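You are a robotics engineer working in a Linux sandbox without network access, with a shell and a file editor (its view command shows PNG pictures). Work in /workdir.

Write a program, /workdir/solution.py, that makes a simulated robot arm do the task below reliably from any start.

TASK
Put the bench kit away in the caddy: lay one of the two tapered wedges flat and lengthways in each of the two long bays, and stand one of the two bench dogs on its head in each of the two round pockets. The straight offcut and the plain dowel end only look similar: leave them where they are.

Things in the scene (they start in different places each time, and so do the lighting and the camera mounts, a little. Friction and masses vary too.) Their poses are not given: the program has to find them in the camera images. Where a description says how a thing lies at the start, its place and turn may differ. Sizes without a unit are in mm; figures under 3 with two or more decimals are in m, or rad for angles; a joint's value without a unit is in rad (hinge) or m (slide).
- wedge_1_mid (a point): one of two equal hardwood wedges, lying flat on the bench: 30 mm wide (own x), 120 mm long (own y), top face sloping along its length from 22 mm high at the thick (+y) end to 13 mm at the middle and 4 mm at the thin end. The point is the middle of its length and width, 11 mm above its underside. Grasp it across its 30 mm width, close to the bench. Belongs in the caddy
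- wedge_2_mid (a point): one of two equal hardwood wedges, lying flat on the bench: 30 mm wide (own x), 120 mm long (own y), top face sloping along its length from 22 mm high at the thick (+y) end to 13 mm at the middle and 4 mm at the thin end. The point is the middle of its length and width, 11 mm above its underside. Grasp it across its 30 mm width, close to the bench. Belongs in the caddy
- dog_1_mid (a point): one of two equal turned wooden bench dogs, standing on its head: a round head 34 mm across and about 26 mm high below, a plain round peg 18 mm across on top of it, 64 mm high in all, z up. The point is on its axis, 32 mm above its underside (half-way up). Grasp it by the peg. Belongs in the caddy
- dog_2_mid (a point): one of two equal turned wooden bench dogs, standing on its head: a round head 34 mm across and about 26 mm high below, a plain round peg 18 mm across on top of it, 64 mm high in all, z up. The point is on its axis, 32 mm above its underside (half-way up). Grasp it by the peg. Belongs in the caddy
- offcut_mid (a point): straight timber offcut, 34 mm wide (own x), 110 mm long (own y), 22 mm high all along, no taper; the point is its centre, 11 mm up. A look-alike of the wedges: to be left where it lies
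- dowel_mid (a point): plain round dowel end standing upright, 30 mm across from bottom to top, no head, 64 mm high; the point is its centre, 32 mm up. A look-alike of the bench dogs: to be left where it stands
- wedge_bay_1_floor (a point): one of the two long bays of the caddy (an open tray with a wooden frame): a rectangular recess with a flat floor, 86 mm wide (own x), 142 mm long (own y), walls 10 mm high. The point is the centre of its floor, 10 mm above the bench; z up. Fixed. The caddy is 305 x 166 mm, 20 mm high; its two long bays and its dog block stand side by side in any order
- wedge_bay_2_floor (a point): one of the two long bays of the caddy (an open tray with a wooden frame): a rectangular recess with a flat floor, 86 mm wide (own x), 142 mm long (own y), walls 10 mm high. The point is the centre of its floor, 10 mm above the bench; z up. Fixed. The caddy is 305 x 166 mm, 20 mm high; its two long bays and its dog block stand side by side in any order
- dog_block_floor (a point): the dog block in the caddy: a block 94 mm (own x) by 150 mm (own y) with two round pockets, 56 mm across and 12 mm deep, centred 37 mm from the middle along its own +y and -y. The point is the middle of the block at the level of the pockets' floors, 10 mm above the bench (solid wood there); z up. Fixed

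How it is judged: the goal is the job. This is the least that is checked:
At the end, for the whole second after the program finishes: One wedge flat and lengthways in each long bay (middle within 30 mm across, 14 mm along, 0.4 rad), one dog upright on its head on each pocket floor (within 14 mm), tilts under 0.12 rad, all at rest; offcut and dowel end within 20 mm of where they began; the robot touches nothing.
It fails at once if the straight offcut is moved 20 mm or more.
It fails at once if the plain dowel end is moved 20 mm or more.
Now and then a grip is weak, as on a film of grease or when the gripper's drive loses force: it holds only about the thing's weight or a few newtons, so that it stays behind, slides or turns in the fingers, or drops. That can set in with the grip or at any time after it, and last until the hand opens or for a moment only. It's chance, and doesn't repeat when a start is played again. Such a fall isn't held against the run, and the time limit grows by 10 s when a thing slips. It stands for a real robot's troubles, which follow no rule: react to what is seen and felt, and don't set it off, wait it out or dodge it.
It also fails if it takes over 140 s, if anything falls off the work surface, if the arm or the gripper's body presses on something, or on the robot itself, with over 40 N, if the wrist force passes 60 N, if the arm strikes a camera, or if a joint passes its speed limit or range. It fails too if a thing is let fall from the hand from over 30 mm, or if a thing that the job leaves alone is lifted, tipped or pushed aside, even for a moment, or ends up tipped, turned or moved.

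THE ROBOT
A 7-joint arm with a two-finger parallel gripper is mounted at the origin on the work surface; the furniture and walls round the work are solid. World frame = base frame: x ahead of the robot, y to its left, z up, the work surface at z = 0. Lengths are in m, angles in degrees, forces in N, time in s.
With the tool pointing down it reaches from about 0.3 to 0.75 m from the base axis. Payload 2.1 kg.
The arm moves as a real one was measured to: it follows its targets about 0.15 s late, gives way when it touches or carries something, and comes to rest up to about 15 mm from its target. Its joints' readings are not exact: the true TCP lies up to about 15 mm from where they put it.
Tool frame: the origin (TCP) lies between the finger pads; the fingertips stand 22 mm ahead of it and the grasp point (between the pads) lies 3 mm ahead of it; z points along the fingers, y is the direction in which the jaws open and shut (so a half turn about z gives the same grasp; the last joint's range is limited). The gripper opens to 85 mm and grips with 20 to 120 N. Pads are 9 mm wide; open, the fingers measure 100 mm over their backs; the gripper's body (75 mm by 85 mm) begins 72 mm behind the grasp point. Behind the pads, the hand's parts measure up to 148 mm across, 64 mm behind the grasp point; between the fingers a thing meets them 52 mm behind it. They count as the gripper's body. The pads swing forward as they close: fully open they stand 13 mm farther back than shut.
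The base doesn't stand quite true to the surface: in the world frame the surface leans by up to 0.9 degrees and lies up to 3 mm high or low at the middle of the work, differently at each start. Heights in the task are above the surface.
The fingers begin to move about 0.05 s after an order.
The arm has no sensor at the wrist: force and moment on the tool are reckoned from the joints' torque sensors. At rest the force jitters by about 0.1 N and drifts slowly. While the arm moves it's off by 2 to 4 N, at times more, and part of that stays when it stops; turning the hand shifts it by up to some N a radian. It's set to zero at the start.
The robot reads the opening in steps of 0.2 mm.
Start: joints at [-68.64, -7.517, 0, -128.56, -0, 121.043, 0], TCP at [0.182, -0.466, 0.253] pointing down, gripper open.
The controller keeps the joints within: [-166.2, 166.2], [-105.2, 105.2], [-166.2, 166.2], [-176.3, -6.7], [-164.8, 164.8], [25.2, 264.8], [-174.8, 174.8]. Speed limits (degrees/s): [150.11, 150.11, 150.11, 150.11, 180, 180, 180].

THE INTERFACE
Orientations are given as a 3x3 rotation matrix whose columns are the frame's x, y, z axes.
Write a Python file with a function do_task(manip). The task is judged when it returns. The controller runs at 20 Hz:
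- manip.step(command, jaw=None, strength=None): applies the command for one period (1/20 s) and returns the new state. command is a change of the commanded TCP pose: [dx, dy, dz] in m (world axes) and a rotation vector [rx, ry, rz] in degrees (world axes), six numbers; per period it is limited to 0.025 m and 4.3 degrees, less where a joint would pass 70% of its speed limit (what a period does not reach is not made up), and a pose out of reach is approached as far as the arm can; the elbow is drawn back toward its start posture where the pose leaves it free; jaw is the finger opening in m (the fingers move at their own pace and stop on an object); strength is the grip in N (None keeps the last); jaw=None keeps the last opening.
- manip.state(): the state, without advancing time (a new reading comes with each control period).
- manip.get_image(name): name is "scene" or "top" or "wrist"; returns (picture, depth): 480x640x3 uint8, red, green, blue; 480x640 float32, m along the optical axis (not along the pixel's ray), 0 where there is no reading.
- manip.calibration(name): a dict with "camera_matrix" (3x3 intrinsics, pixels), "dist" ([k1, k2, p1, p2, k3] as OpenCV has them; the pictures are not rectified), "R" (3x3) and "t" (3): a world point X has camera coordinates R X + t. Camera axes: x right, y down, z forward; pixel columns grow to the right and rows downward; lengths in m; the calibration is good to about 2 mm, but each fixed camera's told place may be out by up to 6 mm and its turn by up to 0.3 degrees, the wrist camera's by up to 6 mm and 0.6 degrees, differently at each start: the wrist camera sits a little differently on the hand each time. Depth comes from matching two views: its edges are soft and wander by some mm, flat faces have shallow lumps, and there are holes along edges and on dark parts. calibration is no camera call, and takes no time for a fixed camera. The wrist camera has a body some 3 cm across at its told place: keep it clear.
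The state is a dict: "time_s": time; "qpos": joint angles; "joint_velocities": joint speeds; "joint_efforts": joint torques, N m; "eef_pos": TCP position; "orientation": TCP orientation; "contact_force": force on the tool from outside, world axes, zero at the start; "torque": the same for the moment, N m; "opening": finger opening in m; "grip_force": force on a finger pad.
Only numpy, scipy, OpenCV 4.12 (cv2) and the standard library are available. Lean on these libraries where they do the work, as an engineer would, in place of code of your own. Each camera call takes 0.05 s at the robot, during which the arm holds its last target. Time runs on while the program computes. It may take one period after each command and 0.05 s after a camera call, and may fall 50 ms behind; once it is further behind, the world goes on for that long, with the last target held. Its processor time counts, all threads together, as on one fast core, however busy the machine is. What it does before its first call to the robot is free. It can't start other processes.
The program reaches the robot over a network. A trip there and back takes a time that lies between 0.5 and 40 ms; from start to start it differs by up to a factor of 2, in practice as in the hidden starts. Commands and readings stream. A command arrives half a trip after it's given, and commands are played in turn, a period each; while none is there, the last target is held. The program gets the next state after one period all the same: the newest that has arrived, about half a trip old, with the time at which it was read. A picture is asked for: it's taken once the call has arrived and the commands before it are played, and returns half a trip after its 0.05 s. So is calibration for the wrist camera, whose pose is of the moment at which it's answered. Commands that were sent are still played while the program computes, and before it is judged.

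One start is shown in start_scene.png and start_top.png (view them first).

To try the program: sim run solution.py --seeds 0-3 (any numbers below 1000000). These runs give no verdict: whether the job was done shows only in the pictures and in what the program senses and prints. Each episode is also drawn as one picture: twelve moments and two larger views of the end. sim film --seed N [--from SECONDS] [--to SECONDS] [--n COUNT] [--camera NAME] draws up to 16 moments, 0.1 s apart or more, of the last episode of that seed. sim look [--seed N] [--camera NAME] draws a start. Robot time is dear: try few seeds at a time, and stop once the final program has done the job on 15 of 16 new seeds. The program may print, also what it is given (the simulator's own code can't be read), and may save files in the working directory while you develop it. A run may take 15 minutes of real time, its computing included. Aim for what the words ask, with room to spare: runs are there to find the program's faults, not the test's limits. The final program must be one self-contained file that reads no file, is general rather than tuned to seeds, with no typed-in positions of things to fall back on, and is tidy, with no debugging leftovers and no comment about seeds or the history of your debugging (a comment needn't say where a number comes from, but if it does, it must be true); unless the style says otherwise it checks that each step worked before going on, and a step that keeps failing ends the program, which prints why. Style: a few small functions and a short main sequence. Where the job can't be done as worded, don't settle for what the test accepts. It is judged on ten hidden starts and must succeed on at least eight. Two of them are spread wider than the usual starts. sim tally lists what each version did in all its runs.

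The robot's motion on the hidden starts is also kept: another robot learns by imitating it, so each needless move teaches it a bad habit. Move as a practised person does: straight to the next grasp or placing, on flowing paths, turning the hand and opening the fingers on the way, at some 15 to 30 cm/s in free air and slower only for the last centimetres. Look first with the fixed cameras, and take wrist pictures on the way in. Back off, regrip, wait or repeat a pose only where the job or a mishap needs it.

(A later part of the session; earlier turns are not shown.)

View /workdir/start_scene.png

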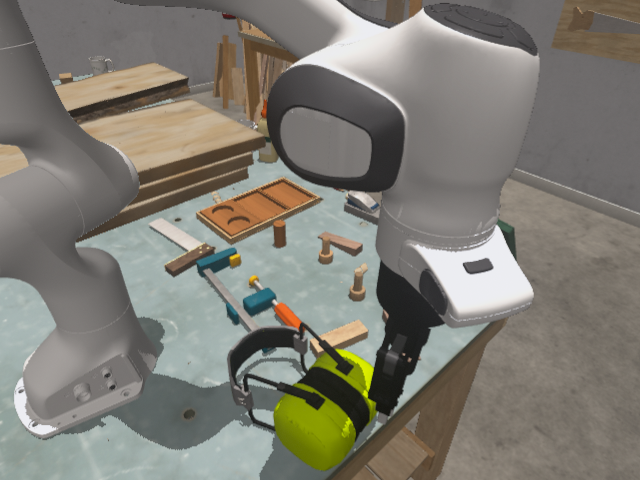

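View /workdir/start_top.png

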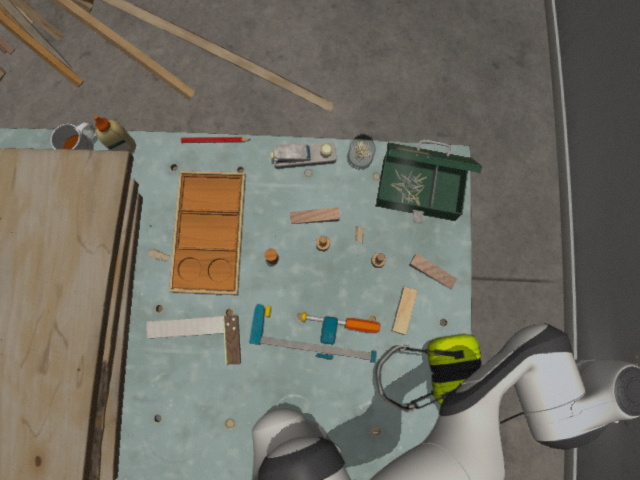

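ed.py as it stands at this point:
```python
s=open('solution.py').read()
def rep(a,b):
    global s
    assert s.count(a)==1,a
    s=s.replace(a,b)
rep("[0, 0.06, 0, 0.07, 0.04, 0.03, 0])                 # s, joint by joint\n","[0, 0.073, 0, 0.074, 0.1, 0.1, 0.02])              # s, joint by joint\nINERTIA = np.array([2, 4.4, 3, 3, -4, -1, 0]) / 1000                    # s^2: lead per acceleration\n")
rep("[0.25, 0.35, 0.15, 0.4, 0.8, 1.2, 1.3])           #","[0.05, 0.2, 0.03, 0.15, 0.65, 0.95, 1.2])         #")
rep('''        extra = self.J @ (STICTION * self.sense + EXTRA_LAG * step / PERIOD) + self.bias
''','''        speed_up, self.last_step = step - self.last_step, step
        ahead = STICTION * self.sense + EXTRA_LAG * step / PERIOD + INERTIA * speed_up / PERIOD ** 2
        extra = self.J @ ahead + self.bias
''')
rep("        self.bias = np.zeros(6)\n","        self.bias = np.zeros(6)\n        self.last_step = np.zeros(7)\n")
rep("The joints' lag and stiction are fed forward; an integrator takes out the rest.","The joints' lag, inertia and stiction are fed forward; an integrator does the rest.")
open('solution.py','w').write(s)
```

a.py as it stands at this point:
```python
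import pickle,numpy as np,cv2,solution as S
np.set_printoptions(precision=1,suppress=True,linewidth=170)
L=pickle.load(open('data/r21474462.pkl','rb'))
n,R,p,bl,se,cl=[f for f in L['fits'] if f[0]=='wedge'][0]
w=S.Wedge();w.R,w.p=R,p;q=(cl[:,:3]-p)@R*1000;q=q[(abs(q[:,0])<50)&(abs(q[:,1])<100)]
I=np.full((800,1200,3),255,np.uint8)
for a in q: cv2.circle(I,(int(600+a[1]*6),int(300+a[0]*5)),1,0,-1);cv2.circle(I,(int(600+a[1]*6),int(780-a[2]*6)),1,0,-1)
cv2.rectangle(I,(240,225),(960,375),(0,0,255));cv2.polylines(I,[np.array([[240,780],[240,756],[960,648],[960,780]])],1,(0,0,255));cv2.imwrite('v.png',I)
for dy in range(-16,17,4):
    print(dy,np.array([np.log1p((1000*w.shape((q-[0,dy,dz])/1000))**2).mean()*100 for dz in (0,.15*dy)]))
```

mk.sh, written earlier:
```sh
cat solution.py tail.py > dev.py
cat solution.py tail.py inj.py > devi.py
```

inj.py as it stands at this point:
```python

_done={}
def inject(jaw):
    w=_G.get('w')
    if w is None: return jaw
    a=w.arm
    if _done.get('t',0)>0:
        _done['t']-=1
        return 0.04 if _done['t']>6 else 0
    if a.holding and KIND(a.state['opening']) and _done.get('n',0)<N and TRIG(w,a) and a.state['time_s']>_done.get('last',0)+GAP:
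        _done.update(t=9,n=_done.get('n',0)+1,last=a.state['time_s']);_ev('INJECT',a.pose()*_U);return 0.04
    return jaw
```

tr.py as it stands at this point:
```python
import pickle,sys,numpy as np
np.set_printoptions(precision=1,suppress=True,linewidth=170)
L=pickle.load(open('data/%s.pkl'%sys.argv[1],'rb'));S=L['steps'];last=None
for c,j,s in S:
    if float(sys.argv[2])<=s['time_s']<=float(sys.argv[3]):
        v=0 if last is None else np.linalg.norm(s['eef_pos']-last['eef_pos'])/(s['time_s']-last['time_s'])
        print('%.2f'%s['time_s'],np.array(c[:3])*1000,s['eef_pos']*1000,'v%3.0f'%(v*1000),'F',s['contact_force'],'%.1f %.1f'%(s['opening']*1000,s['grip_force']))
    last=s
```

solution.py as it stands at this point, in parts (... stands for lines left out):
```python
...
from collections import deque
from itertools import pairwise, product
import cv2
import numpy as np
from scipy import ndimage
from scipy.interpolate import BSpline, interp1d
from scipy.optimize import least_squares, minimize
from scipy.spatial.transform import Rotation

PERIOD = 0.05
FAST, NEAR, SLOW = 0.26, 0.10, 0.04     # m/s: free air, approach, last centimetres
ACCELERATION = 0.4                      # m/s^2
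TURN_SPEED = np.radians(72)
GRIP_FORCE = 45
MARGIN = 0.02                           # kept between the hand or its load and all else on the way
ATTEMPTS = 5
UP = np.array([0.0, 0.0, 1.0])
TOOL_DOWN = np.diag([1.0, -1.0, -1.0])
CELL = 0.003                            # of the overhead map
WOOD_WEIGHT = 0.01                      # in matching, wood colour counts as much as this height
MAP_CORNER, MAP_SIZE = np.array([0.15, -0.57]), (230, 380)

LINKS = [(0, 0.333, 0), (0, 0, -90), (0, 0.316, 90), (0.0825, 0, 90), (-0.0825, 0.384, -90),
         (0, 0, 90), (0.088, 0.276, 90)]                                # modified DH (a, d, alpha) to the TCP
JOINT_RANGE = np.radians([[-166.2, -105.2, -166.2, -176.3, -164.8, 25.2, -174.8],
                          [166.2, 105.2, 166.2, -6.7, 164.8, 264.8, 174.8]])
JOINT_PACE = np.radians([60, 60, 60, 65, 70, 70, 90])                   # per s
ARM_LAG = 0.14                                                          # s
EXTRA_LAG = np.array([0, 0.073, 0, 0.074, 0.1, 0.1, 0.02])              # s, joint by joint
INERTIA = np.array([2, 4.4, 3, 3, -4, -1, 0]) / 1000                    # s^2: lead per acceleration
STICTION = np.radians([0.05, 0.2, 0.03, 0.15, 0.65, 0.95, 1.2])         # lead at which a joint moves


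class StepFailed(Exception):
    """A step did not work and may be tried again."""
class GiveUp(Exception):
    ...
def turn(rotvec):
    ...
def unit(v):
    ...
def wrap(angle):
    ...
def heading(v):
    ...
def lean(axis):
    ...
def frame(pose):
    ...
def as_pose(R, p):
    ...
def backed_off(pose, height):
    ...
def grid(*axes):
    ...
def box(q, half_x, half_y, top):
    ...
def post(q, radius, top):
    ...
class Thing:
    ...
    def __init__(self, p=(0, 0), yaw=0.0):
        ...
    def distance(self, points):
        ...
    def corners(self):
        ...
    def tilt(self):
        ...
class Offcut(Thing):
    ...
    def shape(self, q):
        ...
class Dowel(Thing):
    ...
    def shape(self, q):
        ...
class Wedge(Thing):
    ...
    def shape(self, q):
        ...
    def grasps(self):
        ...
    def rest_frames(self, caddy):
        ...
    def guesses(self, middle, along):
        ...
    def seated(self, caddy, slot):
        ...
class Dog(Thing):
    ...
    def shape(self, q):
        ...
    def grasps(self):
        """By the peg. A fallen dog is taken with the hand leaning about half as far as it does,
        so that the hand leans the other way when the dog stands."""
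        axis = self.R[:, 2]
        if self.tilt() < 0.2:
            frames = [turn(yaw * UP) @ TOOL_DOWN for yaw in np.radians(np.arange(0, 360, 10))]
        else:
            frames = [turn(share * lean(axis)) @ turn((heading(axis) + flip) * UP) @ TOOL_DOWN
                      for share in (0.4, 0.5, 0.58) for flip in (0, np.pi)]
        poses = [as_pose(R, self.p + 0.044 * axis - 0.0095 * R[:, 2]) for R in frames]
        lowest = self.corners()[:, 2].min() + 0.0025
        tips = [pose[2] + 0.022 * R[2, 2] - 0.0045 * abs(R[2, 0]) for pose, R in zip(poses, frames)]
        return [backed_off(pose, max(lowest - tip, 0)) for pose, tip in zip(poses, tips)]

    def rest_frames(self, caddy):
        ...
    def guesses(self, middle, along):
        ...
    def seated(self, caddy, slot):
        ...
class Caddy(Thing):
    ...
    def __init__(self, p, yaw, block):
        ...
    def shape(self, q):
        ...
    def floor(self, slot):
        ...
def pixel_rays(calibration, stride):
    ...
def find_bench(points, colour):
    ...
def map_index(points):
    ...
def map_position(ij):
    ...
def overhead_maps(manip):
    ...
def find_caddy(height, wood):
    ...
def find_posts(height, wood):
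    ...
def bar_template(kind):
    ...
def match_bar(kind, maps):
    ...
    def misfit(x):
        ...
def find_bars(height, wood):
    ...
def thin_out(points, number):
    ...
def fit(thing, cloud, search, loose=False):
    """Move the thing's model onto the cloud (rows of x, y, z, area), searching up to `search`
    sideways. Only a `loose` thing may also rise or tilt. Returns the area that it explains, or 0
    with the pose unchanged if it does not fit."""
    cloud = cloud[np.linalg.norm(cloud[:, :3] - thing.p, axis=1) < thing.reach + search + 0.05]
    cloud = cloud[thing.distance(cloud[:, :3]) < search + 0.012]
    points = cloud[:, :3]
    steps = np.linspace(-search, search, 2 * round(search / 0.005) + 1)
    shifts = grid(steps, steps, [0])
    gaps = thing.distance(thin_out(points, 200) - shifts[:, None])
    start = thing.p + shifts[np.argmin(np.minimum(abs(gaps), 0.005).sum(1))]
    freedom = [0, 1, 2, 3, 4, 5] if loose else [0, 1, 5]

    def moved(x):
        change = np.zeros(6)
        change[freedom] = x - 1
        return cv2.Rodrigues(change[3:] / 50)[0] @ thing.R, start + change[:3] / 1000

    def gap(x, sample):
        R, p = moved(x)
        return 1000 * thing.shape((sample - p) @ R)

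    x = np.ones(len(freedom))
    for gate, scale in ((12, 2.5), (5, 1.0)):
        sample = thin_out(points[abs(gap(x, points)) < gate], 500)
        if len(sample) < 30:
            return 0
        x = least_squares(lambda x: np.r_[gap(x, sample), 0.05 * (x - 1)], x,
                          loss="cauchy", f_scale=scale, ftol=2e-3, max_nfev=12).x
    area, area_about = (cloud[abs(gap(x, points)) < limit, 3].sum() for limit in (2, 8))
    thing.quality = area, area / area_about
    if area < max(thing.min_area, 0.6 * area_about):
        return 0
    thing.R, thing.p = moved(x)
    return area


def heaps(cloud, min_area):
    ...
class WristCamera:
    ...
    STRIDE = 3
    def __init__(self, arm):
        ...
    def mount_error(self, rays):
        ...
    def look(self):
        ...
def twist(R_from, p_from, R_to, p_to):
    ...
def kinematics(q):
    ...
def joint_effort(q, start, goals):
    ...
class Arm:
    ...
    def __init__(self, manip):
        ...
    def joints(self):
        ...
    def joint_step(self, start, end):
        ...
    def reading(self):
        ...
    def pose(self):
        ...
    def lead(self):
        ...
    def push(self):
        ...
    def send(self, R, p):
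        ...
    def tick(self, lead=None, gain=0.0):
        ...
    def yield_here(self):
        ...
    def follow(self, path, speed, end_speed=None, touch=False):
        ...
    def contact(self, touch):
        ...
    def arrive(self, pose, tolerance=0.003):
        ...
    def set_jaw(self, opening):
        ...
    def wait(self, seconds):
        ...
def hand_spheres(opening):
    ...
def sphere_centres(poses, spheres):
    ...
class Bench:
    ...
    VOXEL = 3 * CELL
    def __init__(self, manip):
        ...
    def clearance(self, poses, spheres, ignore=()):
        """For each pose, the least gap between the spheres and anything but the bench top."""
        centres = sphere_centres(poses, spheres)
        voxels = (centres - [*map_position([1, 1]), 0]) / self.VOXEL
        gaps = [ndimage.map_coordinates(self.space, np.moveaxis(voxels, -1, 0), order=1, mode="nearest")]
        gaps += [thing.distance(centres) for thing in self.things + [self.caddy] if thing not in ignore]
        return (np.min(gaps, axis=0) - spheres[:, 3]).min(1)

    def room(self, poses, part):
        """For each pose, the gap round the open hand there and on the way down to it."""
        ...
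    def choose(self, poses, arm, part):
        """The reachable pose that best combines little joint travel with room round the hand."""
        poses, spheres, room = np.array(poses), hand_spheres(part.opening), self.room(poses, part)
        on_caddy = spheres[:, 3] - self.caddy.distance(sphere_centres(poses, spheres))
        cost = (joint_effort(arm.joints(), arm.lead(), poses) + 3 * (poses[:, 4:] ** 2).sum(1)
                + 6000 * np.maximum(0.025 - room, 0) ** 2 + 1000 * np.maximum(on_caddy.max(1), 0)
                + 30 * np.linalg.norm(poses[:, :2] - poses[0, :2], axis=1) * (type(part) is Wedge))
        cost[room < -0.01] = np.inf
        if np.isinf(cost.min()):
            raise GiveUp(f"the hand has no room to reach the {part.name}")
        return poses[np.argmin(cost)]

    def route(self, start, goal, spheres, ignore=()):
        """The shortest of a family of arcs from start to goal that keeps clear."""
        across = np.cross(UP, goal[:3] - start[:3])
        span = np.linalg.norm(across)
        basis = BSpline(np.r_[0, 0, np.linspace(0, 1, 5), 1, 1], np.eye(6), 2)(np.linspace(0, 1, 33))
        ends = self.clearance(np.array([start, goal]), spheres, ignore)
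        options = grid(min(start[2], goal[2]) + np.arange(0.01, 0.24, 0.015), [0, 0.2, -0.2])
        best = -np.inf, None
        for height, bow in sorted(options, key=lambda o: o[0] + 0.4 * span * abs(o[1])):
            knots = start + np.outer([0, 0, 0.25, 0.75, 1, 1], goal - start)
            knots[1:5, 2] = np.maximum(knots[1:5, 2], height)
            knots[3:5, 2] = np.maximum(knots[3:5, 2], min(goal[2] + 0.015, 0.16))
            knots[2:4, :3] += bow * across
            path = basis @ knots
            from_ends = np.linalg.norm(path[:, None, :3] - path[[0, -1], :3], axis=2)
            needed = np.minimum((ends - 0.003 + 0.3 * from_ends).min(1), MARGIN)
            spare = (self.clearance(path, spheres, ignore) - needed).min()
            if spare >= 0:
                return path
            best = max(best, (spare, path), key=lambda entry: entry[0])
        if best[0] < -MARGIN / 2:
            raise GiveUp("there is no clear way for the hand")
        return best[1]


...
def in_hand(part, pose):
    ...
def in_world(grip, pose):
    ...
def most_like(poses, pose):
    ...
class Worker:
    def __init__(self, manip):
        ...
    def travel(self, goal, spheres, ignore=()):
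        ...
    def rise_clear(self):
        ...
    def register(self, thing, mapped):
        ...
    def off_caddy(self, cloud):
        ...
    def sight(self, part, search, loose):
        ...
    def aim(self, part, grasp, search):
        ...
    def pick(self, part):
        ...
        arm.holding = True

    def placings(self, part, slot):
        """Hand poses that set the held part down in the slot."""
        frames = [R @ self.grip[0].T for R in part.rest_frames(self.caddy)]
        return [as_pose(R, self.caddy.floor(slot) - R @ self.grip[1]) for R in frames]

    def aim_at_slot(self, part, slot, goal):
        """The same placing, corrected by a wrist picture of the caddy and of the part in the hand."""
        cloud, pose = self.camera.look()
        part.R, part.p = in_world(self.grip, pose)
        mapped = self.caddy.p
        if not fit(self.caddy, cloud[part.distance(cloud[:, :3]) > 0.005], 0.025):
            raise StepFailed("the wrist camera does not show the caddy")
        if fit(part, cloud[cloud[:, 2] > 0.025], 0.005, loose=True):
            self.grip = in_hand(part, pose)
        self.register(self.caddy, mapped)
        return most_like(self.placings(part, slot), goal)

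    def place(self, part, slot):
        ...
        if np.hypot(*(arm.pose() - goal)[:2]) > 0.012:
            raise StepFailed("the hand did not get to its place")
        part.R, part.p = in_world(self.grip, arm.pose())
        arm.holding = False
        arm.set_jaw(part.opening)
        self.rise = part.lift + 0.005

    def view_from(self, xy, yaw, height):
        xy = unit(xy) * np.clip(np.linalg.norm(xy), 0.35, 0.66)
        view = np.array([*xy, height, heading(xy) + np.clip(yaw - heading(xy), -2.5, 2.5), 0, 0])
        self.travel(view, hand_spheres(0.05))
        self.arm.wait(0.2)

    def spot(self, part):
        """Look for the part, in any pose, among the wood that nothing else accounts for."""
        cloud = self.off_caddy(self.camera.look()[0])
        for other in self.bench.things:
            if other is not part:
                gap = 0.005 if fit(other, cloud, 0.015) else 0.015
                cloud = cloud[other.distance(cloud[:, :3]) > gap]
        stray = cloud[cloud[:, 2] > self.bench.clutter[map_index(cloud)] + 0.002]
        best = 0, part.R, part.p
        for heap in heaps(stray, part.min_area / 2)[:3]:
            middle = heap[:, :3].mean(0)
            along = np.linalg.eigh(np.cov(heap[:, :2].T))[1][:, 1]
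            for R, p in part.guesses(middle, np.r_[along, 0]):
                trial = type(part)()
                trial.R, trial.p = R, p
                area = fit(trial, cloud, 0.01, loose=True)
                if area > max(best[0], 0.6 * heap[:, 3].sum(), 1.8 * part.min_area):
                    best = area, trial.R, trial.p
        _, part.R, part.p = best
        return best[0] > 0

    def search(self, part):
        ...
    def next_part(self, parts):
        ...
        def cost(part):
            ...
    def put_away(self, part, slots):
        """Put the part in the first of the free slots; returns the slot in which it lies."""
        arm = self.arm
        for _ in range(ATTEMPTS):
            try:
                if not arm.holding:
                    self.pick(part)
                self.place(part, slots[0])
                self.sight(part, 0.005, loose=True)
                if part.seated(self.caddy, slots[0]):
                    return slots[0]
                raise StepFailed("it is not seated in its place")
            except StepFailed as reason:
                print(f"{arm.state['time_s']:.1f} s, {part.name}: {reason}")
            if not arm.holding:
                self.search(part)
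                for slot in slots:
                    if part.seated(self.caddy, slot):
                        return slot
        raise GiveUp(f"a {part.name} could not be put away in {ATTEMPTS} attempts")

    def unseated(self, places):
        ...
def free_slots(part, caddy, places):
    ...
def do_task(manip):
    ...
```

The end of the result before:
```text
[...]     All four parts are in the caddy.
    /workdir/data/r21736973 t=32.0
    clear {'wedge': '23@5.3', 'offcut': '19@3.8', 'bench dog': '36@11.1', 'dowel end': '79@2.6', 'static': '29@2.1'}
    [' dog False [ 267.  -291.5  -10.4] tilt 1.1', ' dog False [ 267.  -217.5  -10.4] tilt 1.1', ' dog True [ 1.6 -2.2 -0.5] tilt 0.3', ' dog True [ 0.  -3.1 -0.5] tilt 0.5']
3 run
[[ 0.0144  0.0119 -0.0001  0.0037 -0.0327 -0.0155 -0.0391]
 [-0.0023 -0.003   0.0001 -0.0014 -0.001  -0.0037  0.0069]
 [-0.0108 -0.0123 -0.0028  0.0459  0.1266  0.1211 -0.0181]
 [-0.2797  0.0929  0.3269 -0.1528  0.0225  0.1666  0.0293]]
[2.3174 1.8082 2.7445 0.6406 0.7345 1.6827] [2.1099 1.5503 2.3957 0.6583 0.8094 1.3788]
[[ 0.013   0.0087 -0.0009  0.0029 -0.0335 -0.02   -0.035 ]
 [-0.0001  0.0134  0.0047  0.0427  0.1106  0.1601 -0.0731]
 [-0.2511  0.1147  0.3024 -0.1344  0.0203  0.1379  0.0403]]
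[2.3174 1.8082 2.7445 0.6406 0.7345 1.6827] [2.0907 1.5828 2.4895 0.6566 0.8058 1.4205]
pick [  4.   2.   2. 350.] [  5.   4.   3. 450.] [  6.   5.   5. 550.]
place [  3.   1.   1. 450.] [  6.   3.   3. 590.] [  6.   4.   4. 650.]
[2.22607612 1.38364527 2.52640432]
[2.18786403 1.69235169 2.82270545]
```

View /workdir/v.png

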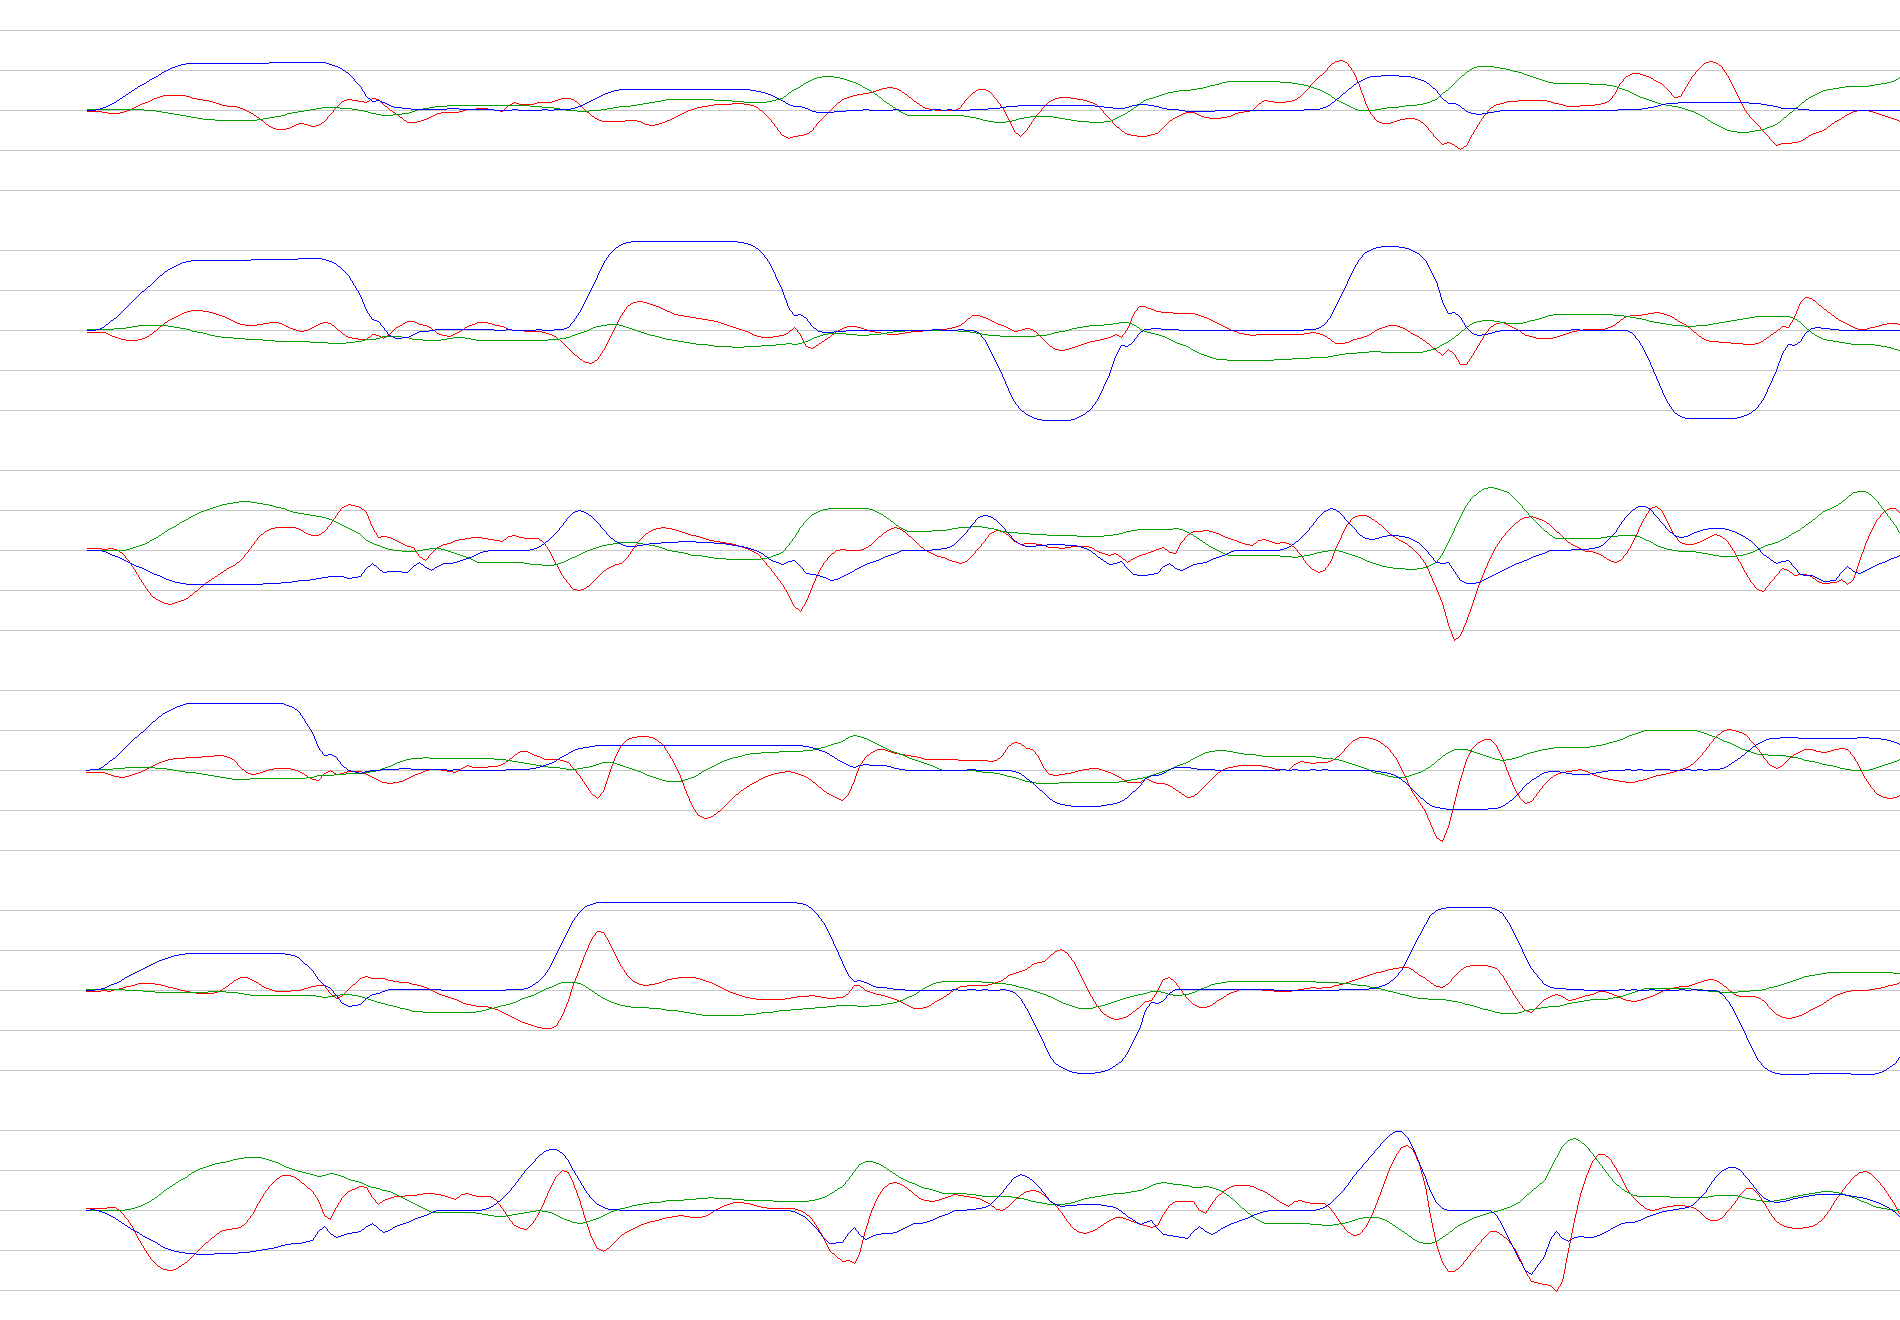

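```bash
cd /workdir; sed -i 's/\[0, 0.073, 0, 0.074, 0.1, 0.1, 0.02\])              #/[0, 0.067, 0, 0.072, 0.11, 0.1, 0.03])             #/' solution.py; grep -B9 'seated wedge True \[ 0.4  6.6' data/r21719532.txt | cut -c1-140; sh mk.sh; cat >> devi.py <<'E'
KIND=lambda o:True
N=3;GAP=13
TRIG=lambda w,a:a.pose()[2]>.075 and w.caddy.distance(a.pose()[:3]*[1,1,0])<.035 and np.linalg.norm(a.leads[-1][:2]-a.leads[0][:2])>.03
E
sed -i "s/_done.get('last',0)+GAP/_done.get('last',-99)+GAP/" devi.py inj.py; sim run devi.py --seeds 22-24
```

```text
18.38 jaw 27.2 45.6
18.38 choose wedge [604.4 216.2  34.8  91.9  -0.3   0.1]
18.38 route top 88 len 356
20.63   fit caddy OK 24772 0.89 p [507.8 220.6   0. ] d [-1.7 -3.7  0. ] dr [ 0.   0.  -0.2] tilt 0.0
20.63   fit wedge OK 2990 0.98 p [574.1 206.1  61.1] d [-2.6 -4.4 -0.4] dr [ 0.1  0.3 -0.2] tilt 1.2
21.68 arrive err [ 1.2  0.1  2.4 -0.5 -0.2  0.1] push [ 0.2 -0.7 -0.1] level [ 4.5  0.9  3.5 -0.  -0.5 -2.1]
21.88 jaw 46.8 0.0
21.94   fit caddy OK 17232 0.84 p [510.4 222.5   0. ] d [ 0.9 -1.8  0. ] dr [0.  0.  0.3] tilt 0.0
21.94   fit wedge OK 3135 0.99 p [606.6 232.   10. ] d [-0.1  5.4 -2.4] dr [ 0.2 -0.3 -1.1] tilt 0.2
21.94 seated wedge True [ 0.4  6.6 -0. ] tilt 0.2
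seed 22: ran (25.3 s, 0.78 s of it while the program computed)
  peaks (forces smoothed over 0.04 s; joint_speed as a share of its limit): {'wrist_N': 7.67, 'joint_speed': 0.37}
  printed:
    6.9 s, wedge: it slipped out of the fingers
    22.8 s, bench dog: it slipped out of the fingers
    Stopped: the hand has no room to reach the bench dog.
    /workdir/data/r21824064 t=23.9
    clear {'wedge': '71@6.3', 'offcut': '56@15.4', 'bench dog': '19@5.1', 'dowel end': '42@20.8', 'static': '27@4.4'}
    [' wedge True [0.3 1.  0.2] tilt 0.3', ' wedge True [-0.2  0.4  0.3] tilt 0.2', ' dog False [  -2.  -146.     9.2] tilt 100.4', ' dog False [ -2.  -72.    9.2] tilt 100.4']
seed 23: ran (31.07 s, 0.95 s of it while the program computed)
  peaks (forces smoothed over 0.04 s; joint_speed as a share of its limit): {'wrist_N': 7.67, 'joint_speed': 0.67}
  printed:
    7.2 s, bench dog: it slipped out of the fingers
    26.0 s, bench dog: it slipped out of the fingers
    Stopped: the hand has no room to reach the bench dog.
    /workdir/data/r21837521 t=29.6
    clear {'wedge': '33@24.5', 'offcut': '18@17.7', 'bench dog': '38@6.0', 'dowel end': '63@6.0', 'static': '20@5.2'}
    [' dog False [ -0.8 -11.2  15.4] tilt 82.0', ' dog True [ 4.   0.1 -0.9] tilt 0.2', ' wedge True [-0.3  4.3  0.2] tilt 0.5', ' dog False [34.2  6.7 35.8] tilt 117.8']
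seed 24: ran (53.46 s, 1.05 s of it while the program computed)
  peaks (forces smoothed over 0.04 s; joint_speed as a share of its limit): {'wrist_N': 7.74, 'joint_speed': 0.57}
  printed:
    7.3 s, bench dog: it slipped out of the fingers
    20.9 s, bench dog: it slipped out of the fingers
    36.6 s, wedge: it slipped out of the fingers
    All four parts are in the caddy.
    /workdir/data/r21895824 t=52.0
    clear {'wedge': '33@26.8', 'offcut': '24@34.8', 'bench dog': '29@6.5', 'dowel end': '13@34.3', 'static': '10@15.4'}
    [' dog True [ 2.6 -1.6 -0.3] tilt 0.5', ' dog True [2.4 2.8 0.1] tilt 0.4', ' wedge True [-0.6 -0.4  0.2] tilt 0.4', ' wedge True [-1.4  0.3  0.7] tilt 0.3']
seed 22 drawn, picture: /workdir/pics/film_41_22.png
seed 23 drawn, picture: /workdir/pics/film_41_23.png
seed 24 drawn, picture: /workdir/pics/film_41_24.png
3 run
```

```bash
cd /workdir; for f in r21824064 r21837521; do grep -v FAIL data/$f.txt | grep -v 'offcut\|dowel\|caddy' | tail -32| cut -c1-140;echo; done; grep -v fit data/r21837521.txt | sed -n 6,24p | cut -c1-140; python3 -c "
import cv2,numpy as np
cv2.imwrite('v.png',np.vstack([cv2.imread('pics/film_41_%d.png'%s)[675:] for s in (22,23)]))"
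```

View /workdir/v.png

```text
13.78   fit wedge OK 3529 0.99 p [518.1  97.3   0. ] d [ -0.6 -11.9   0. ] dr [0.  0.  1.1] tilt 0.0
14.19   fit wedge OK 3520 0.99 p [517.4 108.5   0. ] d [-1.3 -0.7  0. ] dr [ 0.   0.  -0.9] tilt 0.0
14.99 arrive err [-1.3 -0.2  2.2 -0.1  0.1  0.1] push [-0.  -1.5  0.3] level [ 5.1 -2.6  2.4  0.  -0.8 -0.6]
15.34 jaw 27.3 46.0
15.34 choose wedge [550.7 313.1  35.   95.2   0.1   0.2]
15.34 route top 88 len 221
16.64   fit wedge OK 3334 0.98 p [543.2 261.   61.7] d [0.5 1.8 0.1] dr [ 0.4 -0.1  1.1] tilt 0.3
17.64 arrive err [ 0.7 -0.7  2.4 -0.1 -0.2  0.1] push [0.4 0.9 0.4] level [ 7.1  6.3  2.1  0.  -0.7 -0.9]
17.79 jaw 40.8 0.0
17.85   fit wedge OK 3544 0.98 p [552.5 299.3  10.3] d [-0.1  1.6 -2.2] dr [ 0.3  0.1 -0.3] tilt 0.2
17.85 seated wedge True [-0.2  0.4  0.3] tilt 0.2
17.85 choose bench dog [587.9  48.4  53.5  60.    0.    0. ]
17.85 route top 121 len 284
19.45   fit bench dog OK 874 0.97 p [588.8  41.    0. ] d [ 1.  -7.4  0. ] dr [0. 0. 0.] tilt 0.0
20.01   fit bench dog OK 1016 0.99 p [587.2  47.7   0. ] d [-0.7 -0.7  0. ] dr [0. 0. 0.] tilt 0.0
20.71 arrive err [-1.3  0.2  2.2  0.   0.2  0.1] push [0.8 0.1 0.2] level [ 7.4 -1.9  2.1  0.  -1.1 -0.7]
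21.11 jaw 15.5 45.2
21.11 choose bench dog [645.9 345.1  63.5  80.4  -0.    0.1]
21.11 route top 116 len 313
22.31 INJECT [614.8 192.2 108.   69.6   0.1  -0.2]
23.11 jaw 35.9 0.0
23.56   fit wedge OK 3838 0.96 p [553.  305.   10.3] d [0.6 5.7 0. ] dr [ 0.   0.  -0.7] tilt 0.2
23.56   fit wedge OK 3855 0.97 p [458.1 297.   10.2] d [1.6 6.4 0. ] dr [-0.  -0.  -0.2] tilt 0.3
23.56   fit bench dog OK 908 0.88 p [674.4 189.6  15.2] d [-19.8  10.3   0.8] dr [ 5.4  9.  -5.6] tilt 79.6
23.56   fit bench dog OK 1372 1.00 p [657.2 203.7  19.2] d [ 6.2 -4.4  4.9] dr [ 5.3  8.7 -4.9] tilt 100.2
23.56   fit bench dog OK 690 0.60 p [667.9 193.6   6.7] d [-4.7 -0.1 21.3] dr [-7.4 -1.  -0. ] tilt 7.5
23.81   fit wedge OK 3879 0.97 p [552.8 304.8  10.3] d [-0.2 -0.2  0. ] dr [ 0.   0.  -0.3] tilt 0.2
23.81   fit wedge OK 3887 0.97 p [458.1 296.3  10.2] d [-0.  -0.7  0. ] dr [ 0.   0.  -0.3] tilt 0.3
23.81   fit bench dog OK 818 0.72 p [678.7 193.4  13. ] d [-15.5  14.7  -1.2] dr [ 7.7 16.9 20.1] tilt 71.5
23.86   fit bench dog OK 1380 0.99 p [657.2 203.8  19.2] d [ 5.8 -4.3  5. ] dr [ 5.6  8.8 -4.2] tilt 100.4
23.86 seated bench dog False [  -2.  -146.     9.2] tilt 100.4
23.86 seated bench dog False [ -2.  -72.    9.2] tilt 100.4

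24.07 choose bench dog [526.5 224.6  63.6  69.9  -0.1   0. ]
24.07 route top 117 len 279
25.47 INJECT [510.1 155.3 115.8  62.   -0.2  -0.5]
26.32 jaw 35.9 0.0
27.02   fit wedge OK 2295 0.94 p [633.6 246.7  10.2] d [ 6.5 -0.2  0. ] dr [ 0.  -0.   8.6] tilt 0.5
27.02   fit bench dog OK 1303 0.96 p [543.7 296.8   9.1] d [ 0.7 -1.5  0. ] dr [ 0.  -0.  -0.2] tilt 0.2
27.02   fit bench dog OK 664 0.76 p [579.5 231.1  35.5] d [-18.9  -1.7   0.6] dr [-3.4 28.2 -0.1] tilt 62.0
27.02   fit bench dog OK 680 0.63 p [558.6 226.4  43.9] d [10.2  8.2  9. ] dr [-2.3  9.1 -7.7] tilt 99.4
27.02   fit bench dog OK 552 0.60 p [572.6 227.1  26.1] d [-0.8  1.6 20.2] dr [-3.5 -6.3 -0. ] tilt 7.2
27.02   fit bench dog OK 600 0.61 p [764.4 194.5 -11.2] d [ 1.6 -0.3 -7.4] dr [12.7  0.7 -1.6] tilt 77.3
27.07   fit bench dog OK 528 0.82 p [767.9 165.9  -2.1] d [  6.9 -54.8  30.6] dr [-88.9  -4.8   4.3] tilt 89.0
27.07 route top 250 len 140
28.23   fit wedge OK 3236 0.92 p [633.5 246.5  10.2] d [-0.  -0.2  0. ] dr [-0.   0.  -2.7] tilt 0.5
28.23   fit bench dog OK 1083 0.90 p [543.1 295.8   9.1] d [-0.6 -1.   0. ] dr [ 0.  -0.  -1.4] tilt 0.2
28.23   fit bench dog OK 950 0.79 p [578.8 230.2  35.6] d [-21.   -6.1  -0.2] dr [-4.1 25.8 -0.9] tilt 64.2
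28.23   fit bench dog OK 952 0.64 p [557.6 224.2  42.3] d [7.1 4.3 6.4] dr [-2.   6.3 -5.8] tilt 96.6
28.27 route top 260 len 113
29.32   fit wedge OK 3794 0.95 p [633.6 244.4  10.2] d [ 0.  -2.1  0. ] dr [0.  0.  0.9] tilt 0.5
29.32   fit bench dog OK 1191 0.91 p [542.8 294.9   9.1] d [-0.4 -0.9  0. ] dr [ 0.  -0.  -0.6] tilt 0.2
29.32   fit bench dog OK 1472 0.93 p [558.5 223.   45.9] d [ 5.5  3.9 10.6] dr [-4.2 26.9 -2.4] tilt 116.9
29.38   fit bench dog OK 606 0.76 p [759.6 256.   -1.4] d [-0.6 47.9 31.5] dr [89.8  1.5  1.4] tilt 89.8
29.38   fit bench dog OK 535 0.81 p [729.1 -42.9  30.3] d [ 2.9 12.6 -4.7] dr [-0.5  0.1 -3.1] tilt 90.6
29.38   fit bench dog OK 521 0.80 p [737.6 -19.8  29.9] d [ -0.  -15.   -5.1] dr [-0.5  0.1 -9.4] tilt 89.5
29.57   fit wedge OK 3762 0.93 p [633.2 244.6  10.2] d [-0.3  0.2  0. ] dr [-0.  -0.  -0.4] tilt 0.5
29.57   fit bench dog OK 1246 0.92 p [542.5 294.9   9.1] d [-0.3  0.   0. ] dr [-0.   0.   5.9] tilt 0.2
29.57   fit bench dog OK 1455 0.90 p [559.1 222.9  45.8] d [ 7.6 -2.7  5.1] dr [-2.6 27.8  7.6] tilt 117.8
29.57   fit bench dog OK 648 0.62 p [757.8 184.1 -10. ] d [-3.6  2.2 -6.1] dr [10.5  0.4 -4. ] tilt 79.5
29.57   fit bench dog OK 703 0.66 p [759.3 244.4 -10.7] d [-0.1 10.5 -6.8] dr [-11.3  -0.3  -0.5] tilt 78.7
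29.57   fit bench dog OK 550 0.76 p [761.3 158.   -1.5] d [  1.  -50.   31.3] dr [-89.9  -0.5   0.5] tilt 89.9
29.62   fit bench dog OK 443 0.72 p [724.3 -37.8  28.3] d [ 8.8 12.9 -6.6] dr [  8.5  -6.2 -11.8] tilt 79.6
29.62   fit bench dog OK 450 0.74 p [742.  -22.2  30.5] d [ -5.1 -12.8  -4.3] dr [ 1.9 -1.5 -8. ] tilt 92.4
29.62 seated bench dog False [34.2  6.7 35.8] tilt 117.8

4.17 choose bench dog [536.7 294.4  63.4  40.5  -0.4  -0.5]
4.17 route top 130 len 667
6.78 INJECT [528.  151.1 130.4  24.7  -0.2  -1.2]
7.58 jaw 35.9 0.0
8.38 seated bench dog False [ -0.8 -85.2  15.4] tilt 82.0
8.38 seated bench dog False [ -0.8 -11.2  15.4] tilt 82.0
8.38 choose bench dog [513.8 263.6  39.4 101.6 -32.2  -6.6]
8.38 route top 115 len 53
10.69 arrive err [ 0.1 -0.3  2.4 -0.1 -0.3 -0. ] push [-0.3 -1.   0.5] level [-2.2  1.8  6.1  0.1  0.  -1.4]
11.09 jaw 14.8 45.7
11.09 choose bench dog [534.3 291.3  60.9  49.9  37.8 -31.1]
11.09 route top 114 len 72
14.49 arrive err [ 1.5  2.9  0.2  0.4 -0.4  0. ] push [-0.1  2.7  1.6] level [-6.5  1.   7.1  0.2  0.  -1.6]
14.69 jaw 35.6 0.0
14.75 seated bench dog True [ 4.   0.1 -0.9] tilt 0.2
14.75 choose wedge [517.5  99.9  25.  106.5   0.   -0. ]
14.75 route top 101 len 224
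17.65 arrive err [ 1.7  2.7  2.  -0.1  0.9  0.2] push [ 0.1 -1.2  0.3] level [-4.7 -1.9  5.7  0.2 -0.4 -1.2]
18.00 jaw 27.7 45.7
```

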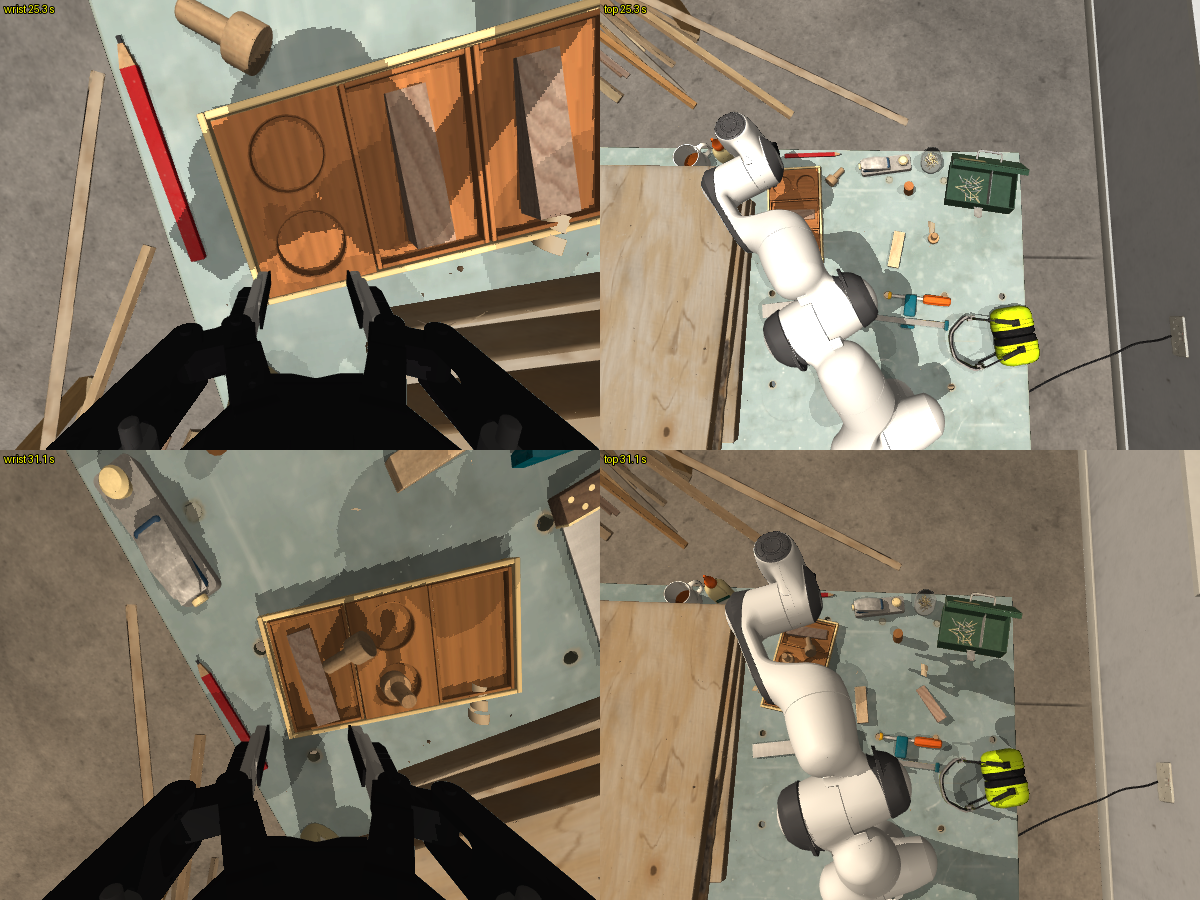

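```bash
cd /workdir; cat > ed.py <<'E'
s=open('solution.py').read()
def rep(a,b):
    global s
    assert s.count(a)==1,a
    s=s.replace(a,b)
def between(a,b,new):
    global s
    i=s.index(a);j=s.index(b,i);s=s[:i]+new+s[j:]
rep("ATTEMPTS = 5\n","MAX_LEAN = 1.1                          # of the hand, in setting a part down\nATTEMPTS = 6\n")
rep('''so that the hand leans the other way when the dog stands."""''','''so that the hand leans the other way when the dog stands; or else from above, to move it."""''')
rep("for share in (0.4, 0.5, 0.58)","for share in (0, 0.4, 0.5, 0.58)")
rep("self.p + 0.044 * axis - 0.0095 * R[:, 2]) for R in frames]","self.p + (0.037 - 0.007 * R[:, 2] @ axis) * axis - 0.0095 * R[:, 2]) for R in frames]")
between("        on_caddy =","        cost[room",'''        centres = sphere_centres(poses, spheres)
        sunk = (spheres[:, 3] - np.minimum(self.caddy.distance(centres), centres[..., 2])).max(1)
        tilt = np.linalg.norm(poses[:, 4:], axis=1)
        cost = (joint_effort(arm.joints(), arm.lead(), poses) + 3 * tilt ** 2
                + 6000 * np.maximum(0.025 - room, 0) ** 2 + 1500 * np.maximum(sunk, 0)
                + 10 * (part.tilt() - tilt > MAX_LEAN)
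                + 30 * np.linalg.norm(poses[:, :2] - poses[0, :2], axis=1) * (type(part) is Wedge))
''')
rep('''    def route(''','''    def free_spot(self, near):
        """A place on the bench, in easy reach, with room to lay a dog down."""
        steps = np.arange(-0.4, 0.41, 0.02)
        spots = np.r_[near, 0.01] + grid(steps, steps, [0])
        room = self.clearance(np.c_[spots, 0 * spots], np.zeros((1, 4)))
        bare = ndimage.maximum_filter(self.clutter, 21)[map_index(spots)] < 0.01
        amid = min(thing.p[1] for thing in self.start_places) < spots[:, 1]
        cost = np.linalg.norm(spots[:, :2] - near, axis=1) + 10 * np.maximum(0.09 - room, 0)
        cost[~bare | (abs(np.linalg.norm(spots, axis=1) - 0.5) > 0.07)] = np.inf
        return spots[np.argmin(cost), :2]

    def route('''.replace("        amid = min(thing.p[1] for thing in self.start_places) < spots[:, 1]\n","").replace("np.arange(-0.4, 0.41, 0.02)","np.arange(-0.3, 0.31, 0.02)"))
rep("if area > max(best[0], 0.6 * heap[:, 3].sum(), 1.8 * part.min_area):","if area > max(best[0], 0.6 * heap[:, 3].sum()) and trial.corners()[:, 2].min() > -0.004:")
rep("best = 0, part.R, part.p","best = 1.8 * part.min_area, None, None")
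rep('''        _, part.R, part.p = best
        return best[0] > 0
''','''        if best[1] is not None:
            _, part.R, part.p = best
        return best[1] is not None
''')
between('''    def aim_at_slot(''','''    def view_from''','''    def refit_held(self, part, cloud, pose):
        """Measure the part in the fingers; if it does not show well, try it slid and turned."""
        R, p = self.grip
        best = 0
        for slide, pitch in product((0, 0.012, 0.024), (0, 0.35, -0.35, 0.7, -0.7)):
            pivot, swing = 0.012 * UP, turn([0, pitch, 0])
            part.R, part.p = in_world((swing @ R, swing @ (p - pivot) + pivot + slide * UP), pose)
            area = fit(part, cloud, 0, loose=True)
            if area > best:
                best, self.grip = area, in_hand(part, pose)
            if slide == pitch == 0 and area > 1.9 * part.min_area:
                break
        part.R, part.p = in_world(self.grip, pose)

    def aim_at_slot(self, part, slot, goal):
        """The same placing, corrected by a wrist picture of the caddy and of the part in the hand."""
        cloud, pose = self.camera.look()
        part.R, part.p = in_world(self.grip, pose)
        mapped = self.caddy.p
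        if not fit(self.caddy, cloud[part.distance(cloud[:, :3]) > 0.005], 0.025):
            raise StepFailed("the wrist camera does not show the caddy")
        self.refit_held(part, cloud[self.caddy.distance(cloud[:, :3]) > 0.004], pose)
        self.register(self.caddy, mapped)
        corrected = most_like(self.placings(part, slot), goal)
        if np.linalg.norm(corrected[3:] - goal[3:]) > 0.2:
            raise StepFailed("it has turned in the fingers")
        return corrected

    def carry(self, part, goal):
        """Take the held part to some way over the goal; returns how far over."""
        load = np.c_[part.outline @ self.grip[0].T + self.grip[1], np.zeros(len(part.outline))]
        self.rise = part.lift
        return 0.038 + self.travel(backed_off(goal, 0.038), np.vstack([hand_spheres(part.width), load]), [part])

    def set_down(self, part, goal, over):
        arm = self.arm
        if not arm.follow([backed_off(goal, over - 0.014), backed_off(goal, 0.012)], NEAR, touch=True):
            arm.arrive(goal)
        if np.hypot(*(arm.pose() - goal)[:2]) > 0.012:
            raise StepFailed("the hand did not get to its place")
        part.R, part.p = in_world(self.grip, arm.pose())
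        arm.holding = False
        arm.set_jaw(part.opening)
        self.rise = part.lift + 0.005

    def place(self, part, slot):
        goal = self.bench.choose(self.placings(part, slot), self.arm, part)
        over = self.carry(part, goal)
        self.set_down(part, self.aim_at_slot(part, slot, goal), over)
        self.sight(part, 0.005, loose=True)

    def lay_out(self, part):
        """Lay a part that cannot be set upright from this grip on free bench, square to the arm."""
        here = self.arm.pose()
        part.R, part.p = in_world(self.grip, here)
        spot = np.r_[self.bench.free_spot(here[:2]), here[2] - part.corners()[:, 2].min()]
        turns = heading(spot) + np.array([np.pi, -np.pi]) / 2 - heading(part.R[:, 2])
        goal = self.bench.choose([as_pose(turn(a * UP) @ frame(here), spot) for a in turns], self.arm, part)
        self.set_down(part, goal, self.carry(part, goal))

''')
rep('''                self.place(part, slots[0])
                self.sight(part, 0.005, loose=True)
''','''                if -self.grip[0][2, 2] < np.cos(MAX_LEAN + 0.05):
                    self.lay_out(part)
                    raise StepFailed("it was laid down for a better grip")
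                self.place(part, slots[0])
''')
rep("0.05 * (x - 1)","0.4 * (x - 1)")
rep("""< search + 0.012]
    points = cloud[:, :3]
""","""< search + 0.015]
    points = cloud[:, :3]
""")
open('solution.py','w').write(s)
E
python3 ed.py; cat > a.py <<'E'
import pickle,glob,numpy as np,cv2,solution as S,types,time
np.set_printoptions(precision=1,suppress=True,linewidth=170)
for f in ('r21719532','r21722207'):
  L=pickle.load(open('data/%s.pkl'%f,'rb'))
  for n,R,p,bl,se,cl in L['fits']:
    if p[2]>.035:
        part=S.Wedge() if n=='wedge' else S.Dog();out=[]
        if n=='wedge': yaw=S.heading(R[:,1]);tcp=p+R@[0,.013,.025]
        else: yaw=1.2;tcp=p+R@[0,0,.0535]
        pose=np.r_[tcp,yaw,0,0];part.R,part.p=R,p;g=S.in_hand(part,pose)
        for sl,pi in ((0,0),(.008,0),(.018,0),(0,.25),(0,-.5),(.006,.6)):
            w=S.Worker.__new__(S.Worker);sw=S.turn([0,-pi,0]);pv=.012*S.UP
            w.grip=(sw@g[0],sw@(g[1]-pv-sl*S.UP)+pv);w.refit_held(part,cl,pose)
            out.append('%s/%.0f'%((part.p-p)@R*1000,np.degrees(np.arccos(min(1,part.R[:,2]@R[:,2])))))
        print(n,*out)
E
python3 a.py
sh mk.sh; cat >> devi.py <<'E'
KIND=lambda o:True
N=3;GAP=13
TRIG=lambda w,a:a.pose()[2]>.075 and w.caddy.distance(a.pose()[:3]*[1,1,0])<.035 and np.linalg.norm(a.leads[-1][:2]-a.leads[0][:2])>.03
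E
sim run devi.py --seeds 22-23
```

```text
bench dog [ 1.3 -1.2  0.8]/1 [ 1.3 -1.2  0.8]/1 [ 1.3 -1.2  0.8]/1 [ 1.3 -1.2  0.8]/1 [ 1.3 -1.3  0.8]/1 [ 1.3 -1.2  0.8]/1
wedge [-0.2  3.1  0.7]/1 [-0.9  0.4 13.3]/9 [-1.9  0.5 13.3]/9 [-0.2  0.6  0.4]/0 [-1.4  3.   0.7]/0 [-1.4  3.1  0.7]/0
wedge [-1.9 -0.2  0.2]/0 [-0.3 -1.  13. ]/9 [ -2.8 -13.   11.2]/9 [-1.7 -1.6 -0.1]/0 [-1.8  1.8  0.5]/0 [-1.8  1.7  0.5]/0
bench dog [1.5 0.3 0.4]/0 [1.5 0.3 0.4]/0 [1.5 0.3 0.4]/0 [1.5 0.3 0.4]/0 [1.6 0.3 0.4]/0 [1.5 0.3 0.4]/0
wedge [1.1 1.7 0.2]/1 [ 0.7 -1.  12.7]/9 [ 3.2 -0.8 12.8]/9 [1.9 2.  0.2]/0 [1.1 1.8 0.2]/1 [ 1.  -1.4 -0.3]/0
wedge [-0.5 -1.6  0. ]/0 [-0.4 -1.6  0. ]/0 [ 0.2 -1.  13.1]/8 [-0.5 -1.7  0. ]/0 [-0.4 -1.6  0. ]/0 [-0.4 -1.6  0. ]/0
bench dog [ 1.1  0.3 -0.5]/1 [ 1.1  0.3 -0.5]/1 [ 1.1  0.3 -0.5]/1 [ 1.   0.3 -0.5]/1 [ 1.1  0.3 -0.5]/1 [ 1.   0.3 -0.5]/1
bench dog [ 1.1  0.6 -0.6]/0 [ 1.1  0.5 -0.6]/0 [ 1.1  0.6 -0.6]/0 [ 1.1  0.6 -0.6]/0 [ 1.1  0.5 -0.6]/0 [ 1.1  0.6 -0.6]/0
seed 22: ran (62.2 s, 1.09 s of it while the program computed)
  peaks (forces smoothed over 0.04 s; joint_speed as a share of its limit): {'wrist_N': 7.17, 'joint_speed': 0.53}
  printed:
    6.9 s, wedge: it has turned in the fingers
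    7.0 s, wedge: it slipped out of the fingers
    22.8 s, bench dog: it slipped out of the fingers
    29.7 s, bench dog: it was laid down for a better grip
    43.9 s, bench dog: it has turned in the fingers
    44.1 s, bench dog: it slipped out of the fingers
    51.1 s, bench dog: it was laid down for a better grip
    All four parts are in the caddy.
    /workdir/data/r22165335 t=60.7
    clear {'wedge': '68@10.8', 'offcut': '25@42.6', 'bench dog': '19@5.1', 'dowel end': '31@33.0', 'static': '24@58.6'}
    [' wedge True [-0.3  1.7  0.3] tilt 0.5', ' wedge True [-0.2  0.1  0.3] tilt 0.4', ' dog True [-0.5 -1.1 -0.6] tilt 0.8', ' dog True [ 3.   1.7 -0.5] tilt 0.2']
seed 23: ran (21.53 s, 0.78 s of it while the program computed)
  peaks (forces smoothed over 0.04 s; joint_speed as a share of its limit): {'wrist_N': 7.7, 'joint_speed': 0.59}
  printed:
    7.0 s, bench dog: it slipped out of the fingers
    14.2 s, bench dog: it is not seated in its place
    19.9 s, wedge: it has turned in the fingers
    Stopped: the hand has no room to reach the wedge.
    /workdir/data/r22060218 t=20.1
    clear {'wedge': '39@14.3', 'offcut': '18@18.3', 'bench dog': '38@5.8', 'dowel end': '63@5.8', 'static': '20@5.0'}
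    [' dog False [  4.7 -79.6  15.3] tilt 81.5', ' dog False [ 4.7 -5.6 15.3] tilt 81.5', ' dog False [ 4.8  0.3 -6.7] tilt 4.3', ' dog True [ 2.2  2.7 -0.5] tilt 0.4']
seed 22 drawn, picture: /workdir/pics/film_43_22.png
seed 23 drawn, picture: /workdir/pics/film_43_23.png
2 run
```

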